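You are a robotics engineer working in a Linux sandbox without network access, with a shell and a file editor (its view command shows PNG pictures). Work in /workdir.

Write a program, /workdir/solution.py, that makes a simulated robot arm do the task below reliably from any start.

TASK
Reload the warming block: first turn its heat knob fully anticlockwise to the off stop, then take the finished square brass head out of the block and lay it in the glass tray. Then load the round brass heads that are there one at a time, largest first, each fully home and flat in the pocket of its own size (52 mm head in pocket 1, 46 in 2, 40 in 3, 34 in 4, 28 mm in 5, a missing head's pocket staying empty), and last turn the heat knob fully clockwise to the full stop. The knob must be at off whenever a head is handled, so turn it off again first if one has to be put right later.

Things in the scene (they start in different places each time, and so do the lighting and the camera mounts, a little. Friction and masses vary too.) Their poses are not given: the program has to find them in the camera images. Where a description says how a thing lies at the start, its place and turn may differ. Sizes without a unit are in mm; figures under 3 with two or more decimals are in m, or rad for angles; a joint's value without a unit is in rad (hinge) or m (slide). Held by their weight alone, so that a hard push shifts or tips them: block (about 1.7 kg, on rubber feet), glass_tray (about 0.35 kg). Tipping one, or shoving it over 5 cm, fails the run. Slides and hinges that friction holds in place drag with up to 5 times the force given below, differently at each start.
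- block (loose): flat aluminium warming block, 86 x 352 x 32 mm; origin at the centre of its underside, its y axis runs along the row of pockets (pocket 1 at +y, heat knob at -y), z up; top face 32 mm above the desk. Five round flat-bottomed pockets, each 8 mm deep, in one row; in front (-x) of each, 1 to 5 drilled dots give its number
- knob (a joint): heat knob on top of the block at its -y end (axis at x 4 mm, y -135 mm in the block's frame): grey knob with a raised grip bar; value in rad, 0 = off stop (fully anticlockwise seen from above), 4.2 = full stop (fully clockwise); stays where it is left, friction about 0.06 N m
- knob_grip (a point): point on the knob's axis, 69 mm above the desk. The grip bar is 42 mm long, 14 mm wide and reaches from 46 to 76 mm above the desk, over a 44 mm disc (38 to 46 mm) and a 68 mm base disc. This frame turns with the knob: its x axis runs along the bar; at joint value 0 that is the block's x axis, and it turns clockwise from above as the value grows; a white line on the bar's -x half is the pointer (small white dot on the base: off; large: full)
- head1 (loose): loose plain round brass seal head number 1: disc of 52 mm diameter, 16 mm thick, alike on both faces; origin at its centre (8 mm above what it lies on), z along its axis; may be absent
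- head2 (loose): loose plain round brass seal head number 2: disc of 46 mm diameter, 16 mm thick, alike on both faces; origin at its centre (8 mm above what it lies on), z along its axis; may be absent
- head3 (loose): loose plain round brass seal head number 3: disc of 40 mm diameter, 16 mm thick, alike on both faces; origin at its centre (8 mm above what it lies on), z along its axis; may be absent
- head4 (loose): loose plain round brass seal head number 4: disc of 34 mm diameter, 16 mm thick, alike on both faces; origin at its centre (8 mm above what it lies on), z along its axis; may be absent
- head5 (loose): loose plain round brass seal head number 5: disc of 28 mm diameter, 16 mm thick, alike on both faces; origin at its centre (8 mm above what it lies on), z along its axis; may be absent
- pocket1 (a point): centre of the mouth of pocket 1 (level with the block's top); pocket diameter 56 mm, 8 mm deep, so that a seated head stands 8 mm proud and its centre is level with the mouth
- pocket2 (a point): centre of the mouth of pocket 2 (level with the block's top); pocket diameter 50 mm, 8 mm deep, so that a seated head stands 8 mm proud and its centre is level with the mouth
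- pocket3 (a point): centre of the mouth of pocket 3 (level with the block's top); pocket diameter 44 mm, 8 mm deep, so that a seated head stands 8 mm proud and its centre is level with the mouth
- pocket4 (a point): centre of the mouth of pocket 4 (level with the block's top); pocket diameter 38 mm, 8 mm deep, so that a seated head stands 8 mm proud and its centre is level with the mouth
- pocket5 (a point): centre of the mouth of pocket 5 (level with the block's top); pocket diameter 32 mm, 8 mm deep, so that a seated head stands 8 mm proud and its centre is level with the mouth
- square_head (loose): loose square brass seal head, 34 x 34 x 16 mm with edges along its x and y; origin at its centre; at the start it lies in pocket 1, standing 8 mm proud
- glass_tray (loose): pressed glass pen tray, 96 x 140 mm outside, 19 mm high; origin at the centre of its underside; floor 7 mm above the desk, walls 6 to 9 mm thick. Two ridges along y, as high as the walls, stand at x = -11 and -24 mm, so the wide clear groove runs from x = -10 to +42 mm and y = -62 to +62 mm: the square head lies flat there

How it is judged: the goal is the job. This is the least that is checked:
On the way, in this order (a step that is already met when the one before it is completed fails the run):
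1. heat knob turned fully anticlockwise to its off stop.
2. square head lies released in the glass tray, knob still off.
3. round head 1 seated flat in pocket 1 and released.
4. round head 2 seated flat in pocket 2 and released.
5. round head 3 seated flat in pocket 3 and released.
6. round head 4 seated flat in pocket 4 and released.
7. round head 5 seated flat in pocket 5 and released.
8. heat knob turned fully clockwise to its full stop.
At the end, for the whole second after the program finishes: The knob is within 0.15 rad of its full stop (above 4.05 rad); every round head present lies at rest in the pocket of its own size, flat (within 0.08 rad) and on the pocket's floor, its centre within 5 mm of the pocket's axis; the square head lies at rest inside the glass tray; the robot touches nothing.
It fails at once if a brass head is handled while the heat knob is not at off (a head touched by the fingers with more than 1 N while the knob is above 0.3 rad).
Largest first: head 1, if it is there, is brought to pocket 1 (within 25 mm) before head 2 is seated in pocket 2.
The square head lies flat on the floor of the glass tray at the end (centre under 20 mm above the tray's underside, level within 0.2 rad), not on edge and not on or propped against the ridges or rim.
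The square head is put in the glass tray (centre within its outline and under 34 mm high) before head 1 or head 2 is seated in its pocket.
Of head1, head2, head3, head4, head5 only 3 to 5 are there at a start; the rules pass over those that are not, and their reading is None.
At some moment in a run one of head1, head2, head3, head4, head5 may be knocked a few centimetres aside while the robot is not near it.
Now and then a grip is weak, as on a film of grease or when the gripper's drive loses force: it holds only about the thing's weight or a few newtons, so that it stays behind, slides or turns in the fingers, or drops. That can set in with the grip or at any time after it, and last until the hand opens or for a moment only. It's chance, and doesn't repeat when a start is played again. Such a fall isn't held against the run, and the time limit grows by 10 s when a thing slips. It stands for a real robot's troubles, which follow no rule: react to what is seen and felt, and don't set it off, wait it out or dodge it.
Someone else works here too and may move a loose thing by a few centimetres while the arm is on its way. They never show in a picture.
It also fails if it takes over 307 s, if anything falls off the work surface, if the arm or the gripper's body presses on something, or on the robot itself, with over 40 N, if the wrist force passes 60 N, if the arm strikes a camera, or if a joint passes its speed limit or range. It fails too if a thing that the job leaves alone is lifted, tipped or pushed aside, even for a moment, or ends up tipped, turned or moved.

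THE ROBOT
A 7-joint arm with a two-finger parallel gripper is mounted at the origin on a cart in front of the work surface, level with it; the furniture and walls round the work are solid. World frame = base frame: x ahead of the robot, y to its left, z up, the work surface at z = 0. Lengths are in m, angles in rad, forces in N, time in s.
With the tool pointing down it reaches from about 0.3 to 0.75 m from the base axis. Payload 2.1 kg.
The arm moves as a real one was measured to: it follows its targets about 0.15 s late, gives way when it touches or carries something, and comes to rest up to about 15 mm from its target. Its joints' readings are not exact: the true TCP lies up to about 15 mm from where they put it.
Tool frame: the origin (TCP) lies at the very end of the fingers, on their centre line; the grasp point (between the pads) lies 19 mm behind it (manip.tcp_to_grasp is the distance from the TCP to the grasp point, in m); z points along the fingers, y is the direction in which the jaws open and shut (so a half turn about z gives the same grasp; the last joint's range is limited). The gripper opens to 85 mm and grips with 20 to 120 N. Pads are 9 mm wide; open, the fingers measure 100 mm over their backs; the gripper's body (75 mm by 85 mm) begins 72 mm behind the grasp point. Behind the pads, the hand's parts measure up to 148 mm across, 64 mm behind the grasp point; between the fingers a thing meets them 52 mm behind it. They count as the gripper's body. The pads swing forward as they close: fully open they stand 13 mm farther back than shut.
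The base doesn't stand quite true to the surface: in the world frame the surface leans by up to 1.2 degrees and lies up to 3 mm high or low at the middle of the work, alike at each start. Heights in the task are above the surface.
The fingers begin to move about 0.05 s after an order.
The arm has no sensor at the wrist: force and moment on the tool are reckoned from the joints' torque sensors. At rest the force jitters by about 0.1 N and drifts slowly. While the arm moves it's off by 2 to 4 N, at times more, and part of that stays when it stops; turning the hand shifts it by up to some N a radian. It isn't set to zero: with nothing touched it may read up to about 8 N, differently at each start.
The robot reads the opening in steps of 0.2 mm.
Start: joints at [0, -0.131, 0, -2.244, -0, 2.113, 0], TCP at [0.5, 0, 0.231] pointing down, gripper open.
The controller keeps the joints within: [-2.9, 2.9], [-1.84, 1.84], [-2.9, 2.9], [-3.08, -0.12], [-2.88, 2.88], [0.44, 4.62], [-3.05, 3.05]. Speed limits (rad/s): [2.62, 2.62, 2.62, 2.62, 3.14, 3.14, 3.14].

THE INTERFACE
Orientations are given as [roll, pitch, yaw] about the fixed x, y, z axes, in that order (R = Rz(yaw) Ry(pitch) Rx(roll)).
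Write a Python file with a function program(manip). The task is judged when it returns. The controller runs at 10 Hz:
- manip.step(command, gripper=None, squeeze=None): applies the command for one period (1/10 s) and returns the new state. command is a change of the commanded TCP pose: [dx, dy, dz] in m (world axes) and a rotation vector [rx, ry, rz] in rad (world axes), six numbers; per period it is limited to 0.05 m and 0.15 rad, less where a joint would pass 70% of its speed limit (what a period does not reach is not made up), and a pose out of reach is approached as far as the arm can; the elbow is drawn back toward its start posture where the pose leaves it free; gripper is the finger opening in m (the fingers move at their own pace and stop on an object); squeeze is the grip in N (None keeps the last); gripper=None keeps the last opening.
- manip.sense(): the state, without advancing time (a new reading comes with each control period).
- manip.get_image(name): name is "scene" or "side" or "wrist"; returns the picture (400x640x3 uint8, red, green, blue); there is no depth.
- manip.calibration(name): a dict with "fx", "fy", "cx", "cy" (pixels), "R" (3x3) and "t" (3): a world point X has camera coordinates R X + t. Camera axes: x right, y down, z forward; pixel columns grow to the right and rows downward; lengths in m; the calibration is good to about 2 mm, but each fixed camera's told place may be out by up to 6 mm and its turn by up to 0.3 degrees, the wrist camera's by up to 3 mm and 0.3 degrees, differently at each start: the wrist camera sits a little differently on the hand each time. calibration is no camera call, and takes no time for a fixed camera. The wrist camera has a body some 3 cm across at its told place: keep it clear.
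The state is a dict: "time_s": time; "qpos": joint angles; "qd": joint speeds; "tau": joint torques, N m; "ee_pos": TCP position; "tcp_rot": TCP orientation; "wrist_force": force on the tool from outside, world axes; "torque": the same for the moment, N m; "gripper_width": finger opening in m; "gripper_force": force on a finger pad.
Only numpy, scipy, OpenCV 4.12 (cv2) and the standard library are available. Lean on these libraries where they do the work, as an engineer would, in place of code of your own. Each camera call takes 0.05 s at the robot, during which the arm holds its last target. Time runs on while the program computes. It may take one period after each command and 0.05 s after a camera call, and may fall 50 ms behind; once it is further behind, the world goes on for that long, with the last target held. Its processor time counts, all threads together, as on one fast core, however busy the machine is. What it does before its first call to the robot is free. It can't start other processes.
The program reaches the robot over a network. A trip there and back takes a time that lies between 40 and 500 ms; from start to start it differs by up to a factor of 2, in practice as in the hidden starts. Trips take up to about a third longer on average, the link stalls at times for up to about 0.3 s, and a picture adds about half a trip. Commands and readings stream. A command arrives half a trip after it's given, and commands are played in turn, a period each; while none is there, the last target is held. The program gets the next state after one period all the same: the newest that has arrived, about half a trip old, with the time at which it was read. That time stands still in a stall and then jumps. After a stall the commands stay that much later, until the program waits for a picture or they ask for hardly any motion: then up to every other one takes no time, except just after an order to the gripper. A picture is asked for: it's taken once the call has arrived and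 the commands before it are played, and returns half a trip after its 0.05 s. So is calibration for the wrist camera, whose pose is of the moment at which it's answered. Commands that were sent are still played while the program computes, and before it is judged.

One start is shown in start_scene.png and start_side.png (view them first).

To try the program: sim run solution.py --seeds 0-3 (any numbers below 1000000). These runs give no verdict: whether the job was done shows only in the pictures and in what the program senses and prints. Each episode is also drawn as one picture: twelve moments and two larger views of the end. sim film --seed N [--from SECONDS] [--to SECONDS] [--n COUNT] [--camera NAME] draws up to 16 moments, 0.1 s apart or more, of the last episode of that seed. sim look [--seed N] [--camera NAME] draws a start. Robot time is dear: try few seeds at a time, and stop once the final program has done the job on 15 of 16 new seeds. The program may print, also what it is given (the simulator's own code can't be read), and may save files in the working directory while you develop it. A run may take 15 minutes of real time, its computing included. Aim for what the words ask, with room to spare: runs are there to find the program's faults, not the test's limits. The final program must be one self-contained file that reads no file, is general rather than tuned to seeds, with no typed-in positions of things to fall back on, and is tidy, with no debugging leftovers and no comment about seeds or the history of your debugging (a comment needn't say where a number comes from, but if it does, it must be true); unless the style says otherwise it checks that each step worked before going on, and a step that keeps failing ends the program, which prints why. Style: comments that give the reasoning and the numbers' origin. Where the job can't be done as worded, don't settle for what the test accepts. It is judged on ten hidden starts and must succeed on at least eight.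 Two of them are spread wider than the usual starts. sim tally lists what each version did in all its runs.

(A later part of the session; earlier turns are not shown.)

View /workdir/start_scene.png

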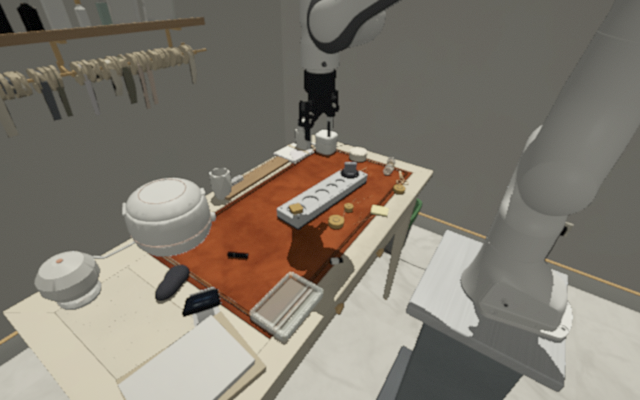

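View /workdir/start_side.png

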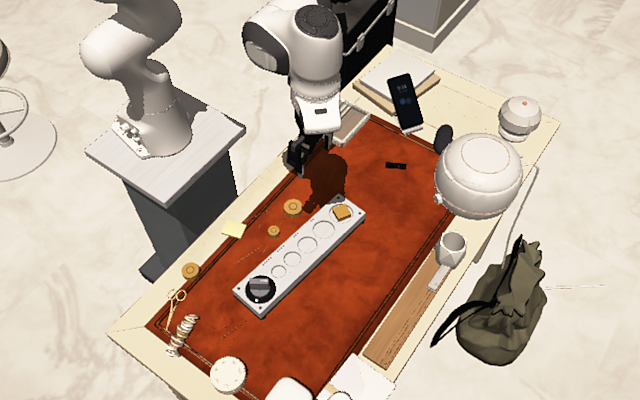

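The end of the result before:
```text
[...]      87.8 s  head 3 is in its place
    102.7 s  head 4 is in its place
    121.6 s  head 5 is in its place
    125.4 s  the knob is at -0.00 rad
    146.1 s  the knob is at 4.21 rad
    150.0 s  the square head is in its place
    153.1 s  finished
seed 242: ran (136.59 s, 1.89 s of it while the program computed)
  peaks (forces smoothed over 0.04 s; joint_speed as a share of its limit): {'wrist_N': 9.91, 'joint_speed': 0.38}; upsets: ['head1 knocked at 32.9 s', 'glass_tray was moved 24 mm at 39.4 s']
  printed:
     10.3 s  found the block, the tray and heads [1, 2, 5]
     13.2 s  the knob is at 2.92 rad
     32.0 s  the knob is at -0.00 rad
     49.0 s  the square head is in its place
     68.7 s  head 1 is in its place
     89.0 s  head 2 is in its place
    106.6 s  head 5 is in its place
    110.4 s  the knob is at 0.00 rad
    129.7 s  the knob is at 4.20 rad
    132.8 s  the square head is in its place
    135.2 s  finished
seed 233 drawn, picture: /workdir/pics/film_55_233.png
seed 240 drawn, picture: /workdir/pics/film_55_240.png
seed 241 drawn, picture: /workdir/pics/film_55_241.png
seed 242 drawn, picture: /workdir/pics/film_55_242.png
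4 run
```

```bash
cd /workdir && md5sum solution.py; sim run solution.py --seeds 243-246; sim run solution.py --seeds 247-250
```

```text
619c30f5cab2594d7b7330a7d648d8ab  solution.py
seed 243: ran (131.45 s, 1.31 s of it while the program computed)
  peaks (forces smoothed over 0.04 s; joint_speed as a share of its limit): {'wrist_N': 9.16, 'joint_speed': 0.39}; upsets: ['head1 knocked at 39.5 s']
  printed:
     11.4 s  found the block, the tray and heads [1, 2, 5]
     15.4 s  the knob is at 2.23 rad
     28.7 s  the knob is at -0.00 rad
     46.5 s  the square head is in its place
     62.6 s  head 1 is in its place
     79.6 s  head 2 is in its place
     97.8 s  head 5 is in its place
    101.6 s  the knob is at -0.01 rad
    121.3 s  the knob is at 4.20 rad
    126.1 s  the square head is in its place
    130.1 s  finished
seed 244: ran (155.68 s, 2.38 s of it while the program computed)
  peaks (forces smoothed over 0.04 s; joint_speed as a share of its limit): {'wrist_N': 13.4, 'joint_speed': 0.52}
  printed:
     14.3 s  found the block, the tray and heads [1, 2, 3, 4]
     16.8 s  the knob is at 1.85 rad
     28.8 s  the knob is at -0.01 rad
     50.1 s  the square head is in its place
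     70.8 s  head 1 is in its place
     87.9 s  head 2 is in its place
    106.5 s  head 3 is in its place
    122.5 s  head 4 is in its place
    126.2 s  the knob is at -0.00 rad
    147.2 s  the knob is at 4.21 rad
    151.1 s  the square head is in its place
    154.2 s  finished
seed 245: ran (152.38 s, 2.11 s of it while the program computed)
  peaks (forces smoothed over 0.04 s; joint_speed as a share of its limit): {'wrist_N': 10.32, 'joint_speed': 0.49}; upsets: ['glass_tray was moved 32 mm at 38.2 s', 'head5 knocked at 57.6 s']
  printed:
     10.9 s  found the block, the tray and heads [1, 3, 4, 5]
     13.3 s  the knob is at 2.61 rad
     25.8 s  the knob is at -0.00 rad
     48.5 s  the square head is in its place
     65.5 s  head 1 is in its place
     69.0 s  head 3 is not between the fingers
     84.3 s  head 3 is in its place
    102.5 s  head 4 is in its place
    120.5 s  head 5 is in its place
    124.1 s  the knob is at 0.00 rad
    143.7 s  the knob is at 4.21 rad
    147.9 s  the square head is in its place
    151.0 s  finished
seed 246: ran (145.34 s, 1.79 s of it while the program computed)
  peaks (forces smoothed over 0.04 s; joint_speed as a share of its limit): {'wrist_N': 9.56, 'joint_speed': 0.55}; upsets: ['head4 knocked at 41.4 s']
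  printed:
     14.4 s  found the block, the tray and heads [1, 3, 4]
     17.3 s  the knob is at 1.76 rad
     27.6 s  the knob is at 0.01 rad
     50.4 s  the square head is in its place
     70.7 s  head 1 is in its place
     89.5 s  head 3 is in its place
     92.1 s  head 4 is not where it was: searching
    111.6 s  head 4 is in its place
    115.5 s  the knob is at -0.00 rad
    134.6 s  the knob is at 4.20 rad
    139.9 s  the square head is in its place
    143.9 s  finished
seed 243 drawn, picture: /workdir/pics/film_59_243.png
seed 244 drawn, picture: /workdir/pics/film_59_244.png
seed 245 drawn, picture: /workdir/pics/film_59_245.png
seed 246 drawn, picture: /workdir/pics/film_59_246.png
4 run
seed 247: ran (130.65 s, 1.86 s of it while the program computed)
  peaks (forces smoothed over 0.04 s; joint_speed as a share of its limit): {'wrist_N': 9.64, 'joint_speed': 0.39}; upsets: ['head1 knocked at 67.5 s']
  printed:
     13.1 s  found the block, the tray and heads [1, 2, 3]
     15.8 s  the knob is at 2.81 rad
     29.9 s  the knob is at -0.01 rad
     47.8 s  the square head is in its place
     66.0 s  head 1 is in its place
     82.8 s  head 2 is in its place
     96.8 s  head 3 is in its place
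    101.0 s  the knob is at -0.01 rad
    121.8 s  the knob is at 4.21 rad
    126.4 s  the square head is in its place
    129.3 s  finished
seed 248: ran (144.77 s, 1.82 s of it while the program computed)
  peaks (forces smoothed over 0.04 s; joint_speed as a share of its limit): {'wrist_N': 10.81, 'joint_speed': 0.38}; upsets: ['head3 knocked at 40.5 s']
  printed:
     14.1 s  found the block, the tray and heads [2, 3, 4]
     16.9 s  the knob is at 1.55 rad
     29.3 s  the knob is at -0.01 rad
     46.7 s  the square head is in its place
     67.3 s  head 2 is in its place
     82.9 s  head 3 is in its place
     92.6 s  bad grip on head 4: 26 mm, 36 N
    110.2 s  head 4 is in its place
    114.2 s  the knob is at -0.01 rad
    135.5 s  the knob is at 4.20 rad
    140.2 s  the square head is in its place
    143.4 s  finished
seed 249: ran (146.0 s, 1.93 s of it while the program computed)
  peaks (forces smoothed over 0.04 s; joint_speed as a share of its limit): {'wrist_N': 11.76, 'joint_speed': 0.39}; upsets: ['head5 knocked at 32.1 s']
  printed:
     10.5 s  found the block, the tray and heads [2, 3, 4, 5]
     13.0 s  the knob is at 1.93 rad
     23.7 s  the knob is at -0.00 rad
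     42.4 s  the square head is in its place
     61.3 s  head 2 is in its place
     77.2 s  head 3 is in its place
     96.9 s  head 4 is in its place
    113.4 s  head 5 is in its place
    117.2 s  the knob is at -0.01 rad
    137.6 s  the knob is at 4.21 rad
    141.7 s  the square head is in its place
    144.6 s  finished
seed 250: ran (137.51 s, 2.04 s of it while the program computed)
  peaks (forces smoothed over 0.04 s; joint_speed as a share of its limit): {'wrist_N': 11.54, 'joint_speed': 0.52}
  printed:
     13.8 s  found the block, the tray and heads [2, 4, 5]
     16.4 s  the knob is at 2.91 rad
     33.8 s  the knob is at 0.00 rad
     51.8 s  the square head is in its place
     66.3 s  head 2 is in its place
     82.6 s  head 4 is in its place
    102.8 s  head 5 is in its place
    106.5 s  the knob is at 0.00 rad
    127.6 s  the knob is at 4.20 rad
    131.1 s  the square head is in its place
    136.1 s  head 5 is in its place
    136.1 s  finished
seed 247 drawn, picture: /workdir/pics/film_63_247.png
seed 248 drawn, picture: /workdir/pics/film_63_248.png
seed 249 drawn, picture: /workdir/pics/film_63_249.png
seed 250 drawn, picture: /workdir/pics/film_63_250.png
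4 run
```

```bash
cd /workdir && sim run solution.py --seeds 251-255
```

```text
seed 251: ran (144.42 s, 2.29 s of it while the program computed)
  peaks (forces smoothed over 0.04 s; joint_speed as a share of its limit): {'wrist_N': 8.42, 'joint_speed': 0.4}; upsets: ['glass_tray was moved 26 mm at 32.3 s', 'head4 knocked at 47.6 s']
  printed:
     10.3 s  found the block, the tray and heads [2, 3, 4, 5]
     13.1 s  the knob is at 1.87 rad
     23.9 s  the knob is at 0.01 rad
     42.6 s  the square head is in its place
     59.1 s  head 2 is in its place
     76.3 s  head 3 is in its place
     92.0 s  head 4 is in its place
    107.3 s  head 5 is in its place
    111.6 s  the knob is at -0.01 rad
    132.4 s  the knob is at 4.21 rad
    137.2 s  the square head is in its place
    143.0 s  head 3 is in its place
    143.0 s  finished
seed 252: ran (173.27 s, 2.52 s of it while the program computed)
  peaks (forces smoothed over 0.04 s; joint_speed as a share of its limit): {'wrist_N': 13.24, 'joint_speed': 0.38}; upsets: ['head1 knocked at 13.2 s']
  printed:
     16.8 s  found the block, the tray and heads [1, 2, 3, 4, 5]
     19.2 s  the knob is at 1.12 rad
     28.8 s  the knob is at -0.00 rad
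     46.1 s  the square head is in its place
     69.7 s  head 1 is in its place
     83.3 s  head 2 is in its place
     98.0 s  head 3 is in its place
    118.9 s  head 4 is in its place
    137.4 s  head 5 is in its place
    141.5 s  the knob is at -0.01 rad
    162.1 s  the knob is at 4.20 rad
    166.6 s  the square head is in its place
    171.9 s  head 4 is in its place
    171.9 s  finished
seed 253: ran (164.1 s, 2.07 s of it while the program computed)
  peaks (forces smoothed over 0.04 s; joint_speed as a share of its limit): {'wrist_N': 10.9, 'joint_speed': 0.39}; upsets: ['glass_tray was moved 15 mm at 34.1 s', 'head4 knocked at 51.5 s']
  printed:
     10.9 s  found the block, the tray and heads [1, 2, 3, 4, 5]
     13.6 s  the knob is at 2.49 rad
     26.1 s  the knob is at -0.00 rad
     42.6 s  the square head is in its place
     58.8 s  head 1 is in its place
     73.2 s  head 2 is in its place
     88.2 s  head 3 is in its place
    107.3 s  head 4 is in its place
    126.1 s  head 5 leans on the rim
    128.2 s  head 5 leans on the rim
    131.8 s  head 5 is in its place
    136.0 s  the knob is at -0.01 rad
    156.5 s  the knob is at 4.21 rad
    159.8 s  the square head is in its place
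    162.7 s  finished
seed 254: ran (163.28 s, 2.22 s of it while the program computed)
  peaks (forces smoothed over 0.04 s; joint_speed as a share of its limit): {'wrist_N': 10.56, 'joint_speed': 0.46}
  printed:
     14.4 s  found the block, the tray and heads [1, 2, 3, 4, 5]
     17.5 s  the knob is at 1.46 rad
     29.1 s  the knob is at -0.00 rad
     46.1 s  the square head is in its place
     64.9 s  head 1 is in its place
     82.2 s  head 2 is in its place
     97.8 s  head 3 is in its place
    114.7 s  head 4 is in its place
    131.8 s  head 5 is in its place
    135.7 s  the knob is at -0.00 rad
    156.3 s  the knob is at 4.20 rad
    159.0 s  the square head is in its place
    161.8 s  finished
seed 255: ran (143.22 s, 1.55 s of it while the program computed)
  peaks (forces smoothed over 0.04 s; joint_speed as a share of its limit): {'wrist_N': 9.83, 'joint_speed': 0.39}; upsets: ['glass_tray was moved 26 mm at 31.7 s', 'head2 knocked at 43.8 s']
  printed:
     10.9 s  found the block, the tray and heads [1, 2, 5]
     13.6 s  the knob is at 1.31 rad
     23.5 s  the knob is at -0.00 rad
     40.6 s  the square head is in its place
     56.3 s  head 1 met the rim
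     67.2 s  head 1 is in its place
     89.2 s  head 2 is in its place
    107.6 s  head 5 is in its place
    111.9 s  the knob is at -0.00 rad
    132.9 s  the knob is at 4.19 rad
    138.2 s  the square head is in its place
    141.8 s  finished
seed 251 drawn, picture: /workdir/pics/film_68_251.png
seed 252 drawn, picture: /workdir/pics/film_68_252.png
seed 253 drawn, picture: /workdir/pics/film_68_253.png
seed 254 drawn, picture: /workdir/pics/film_68_254.png
seed 255 drawn, picture: /workdir/pics/film_68_255.png
5 run
```

```bash
cd /workdir && python3 - <<'E'
import cv2,glob,numpy as np
ims=[cv2.imread(sorted(glob.glob(f'pics/film_*_{s}.png'))[-1]) for s in range(240,256)]
def lab(i,s): return cv2.putText(i.copy(),str(s),(500,440),0,1.2,(255,0,0),3)
for name,sl in (('a.png',slice(600,1200)),('b.png',slice(0,600))):
    o=[lab(im[675:,sl],s) for im,s in zip(ims,range(240,256))]
    if name=='b.png': o=[cv2.putText(i[60:260].copy(),str(s),(5,30),0,1,(255,0,0),2) for i,s in zip(o,range(240,256))]
    else: o=[i[20:450,50:600] for i in o]
    n=4 if name=='a.png' else 3
    o+=[o[0]*0]*(-len(o)%n)
    cv2.imwrite(name,np.vstack([np.hstack(o[i:i+n]) for i in range(0,len(o),n)]))
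E
sim tally | tail -22; md5sum solution.py; grep -n -i "seed\|debug\|open(\"\|import " solution.py
```

View /workdir/a.png

View /workdir/b.png

```text
versions 1-9: 9 runs
version 10, dev.py: 4 runs, on seeds 100-103; peak wrist force 11 N, highest fall 0 mm
version 11, devi.py: 4 runs, on seeds 104-107; peak wrist force 13 N, highest fall 58 mm
version 12, devi.py: 4 runs, on seeds 108-111; peak wrist force 20 N, highest fall 61 mm
version 13, devi.py: 3 runs, on seeds 112-114; peak wrist force 13 N, highest fall 653 mm
version 14, devi.py: 1 runs, on seeds 114; peak wrist force 12 N, highest fall 2 mm
version 15, solution.py: 4 runs, on seeds 200-203; peak wrist force 11 N, highest fall 0 mm
version 16, devs.py: 1 runs, on seeds 201; peak wrist force 1 N, highest fall 0 mm
version 17, devs.py: 12 runs, on seeds 201,203-213; peak wrist force 3 N, highest fall 0 mm
version 18, solution.py: 4 runs, on seeds 220-223; peak wrist force 12 N, highest fall 31 mm
version 19, solution.py: 4 runs, on seeds 230-233; peak wrist force 13 N, highest fall 0 mm
version 20, dev.py: 1 runs, on seeds 233; peak wrist force 11 N, highest fall 0 mm
version 21, solution.py as it stands: 17 runs, on seeds 233,240-255; peak wrist force 14 N, highest fall 0 mm
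619c30f5cab2594d7b7330a7d648d8ab  solution.py
10:from collections import Counter, deque
11:from dataclasses import dataclass
13:import cv2
14:import numpy as np
15:from scipy import ndimage
16:from scipy.optimize import least_squares
17:from scipy.spatial import cKDTree
18:from scipy.spatial.transform import Rotation
19:from scipy.stats import theilslopes
```

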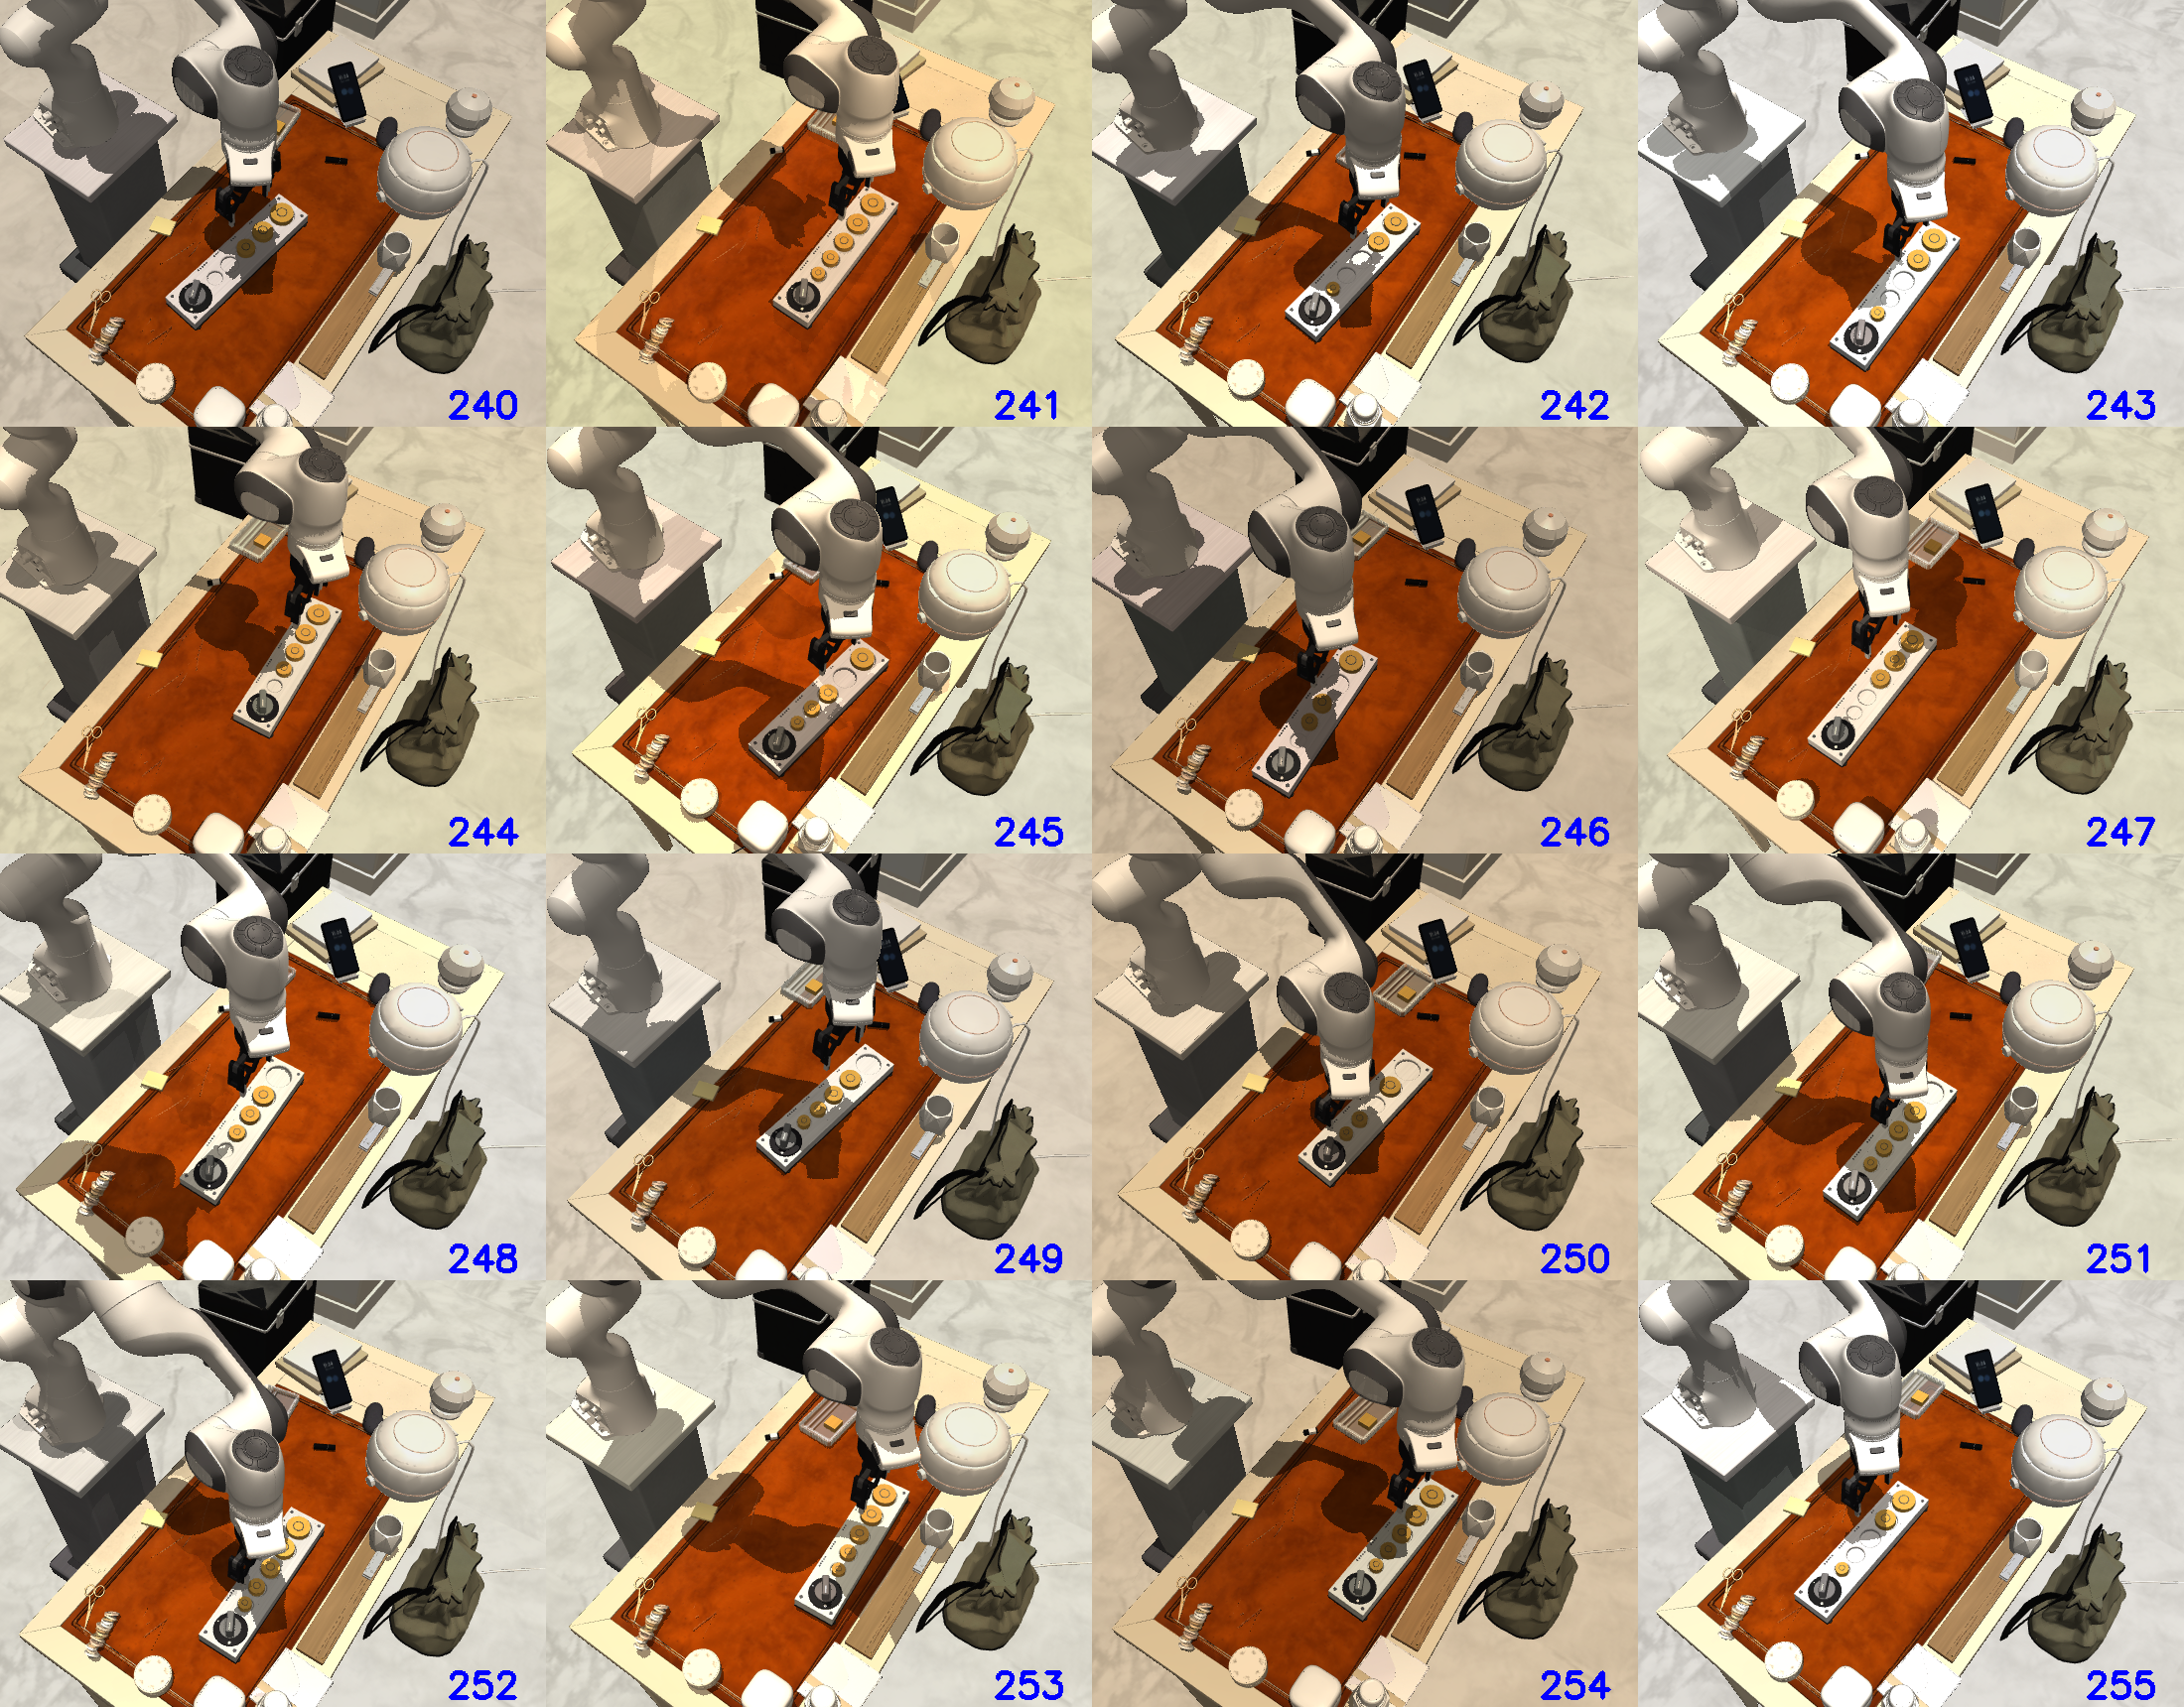

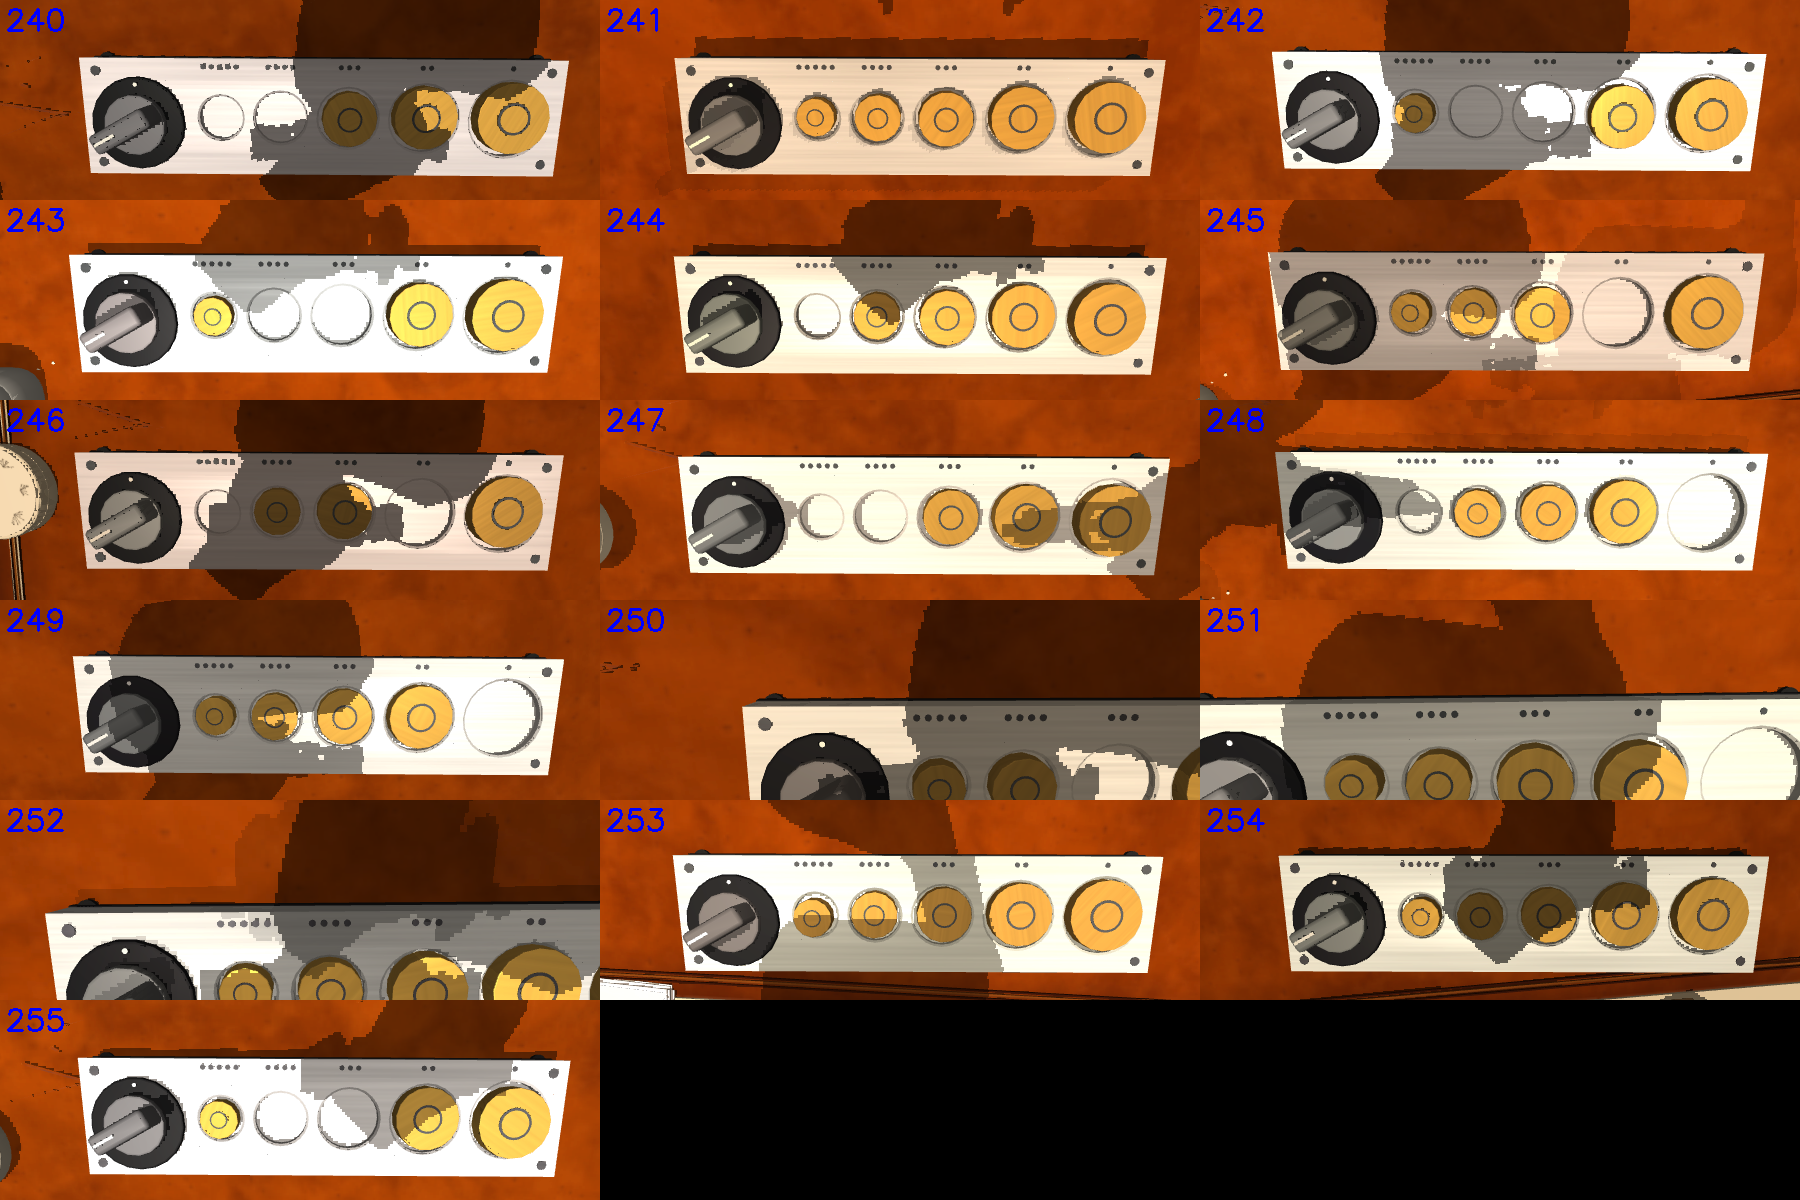

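```bash
cd /workdir && python3 - <<'E'
import cv2,glob,numpy as np
o=[]
for s in range(240,256):
    im=cv2.imread(sorted(glob.glob(f'pics/film_*_{s}.png'))[-1])[450:675,900:1200][125:205,100:210]
    o.append(cv2.putText(cv2.resize(im,None,fx=4,fy=4,interpolation=cv2.INTER_CUBIC),str(s),(5,30),0,1,(255,0,0),2))
cv2.imwrite('a.png',np.vstack([np.hstack(o[i:i+4]) for i in range(0,16,4)]))
E
```

View /workdir/a.png

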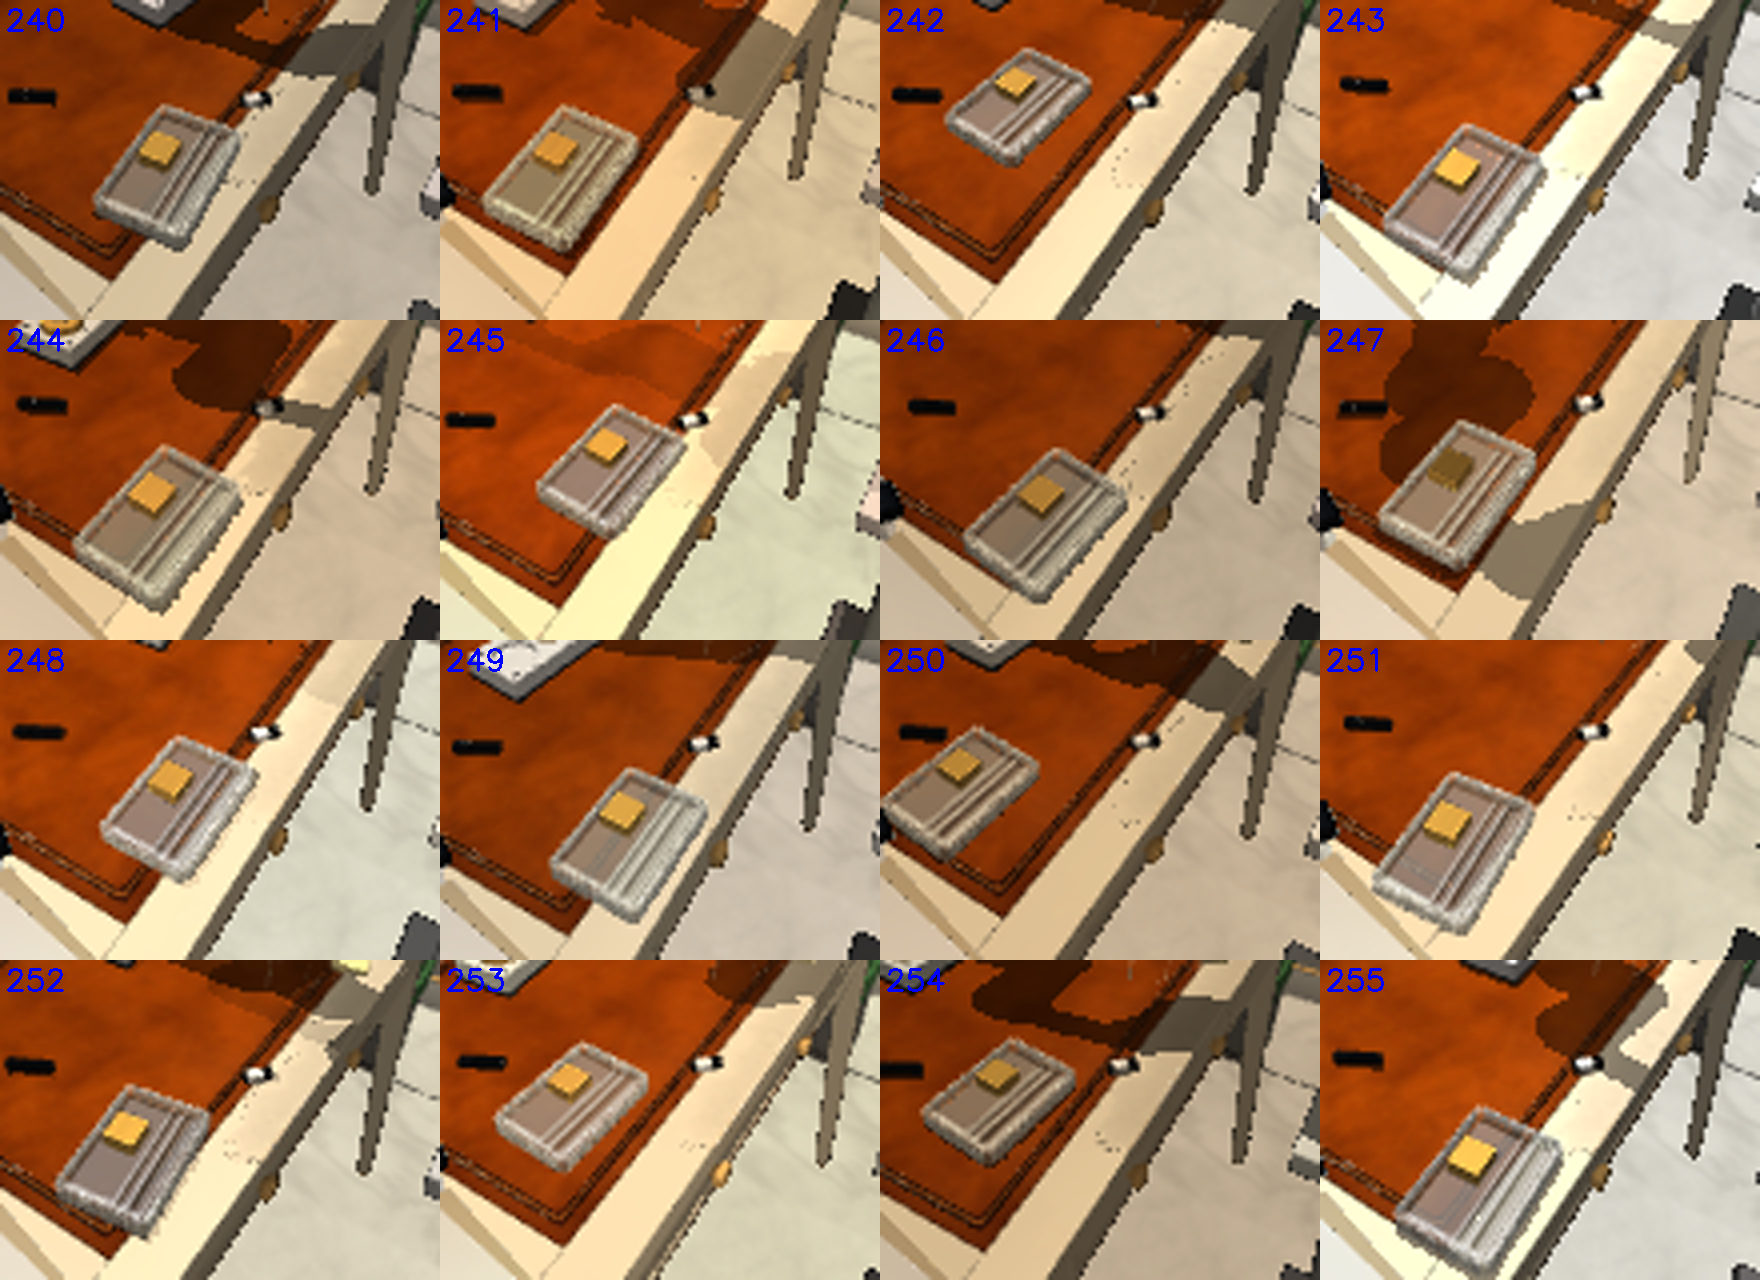

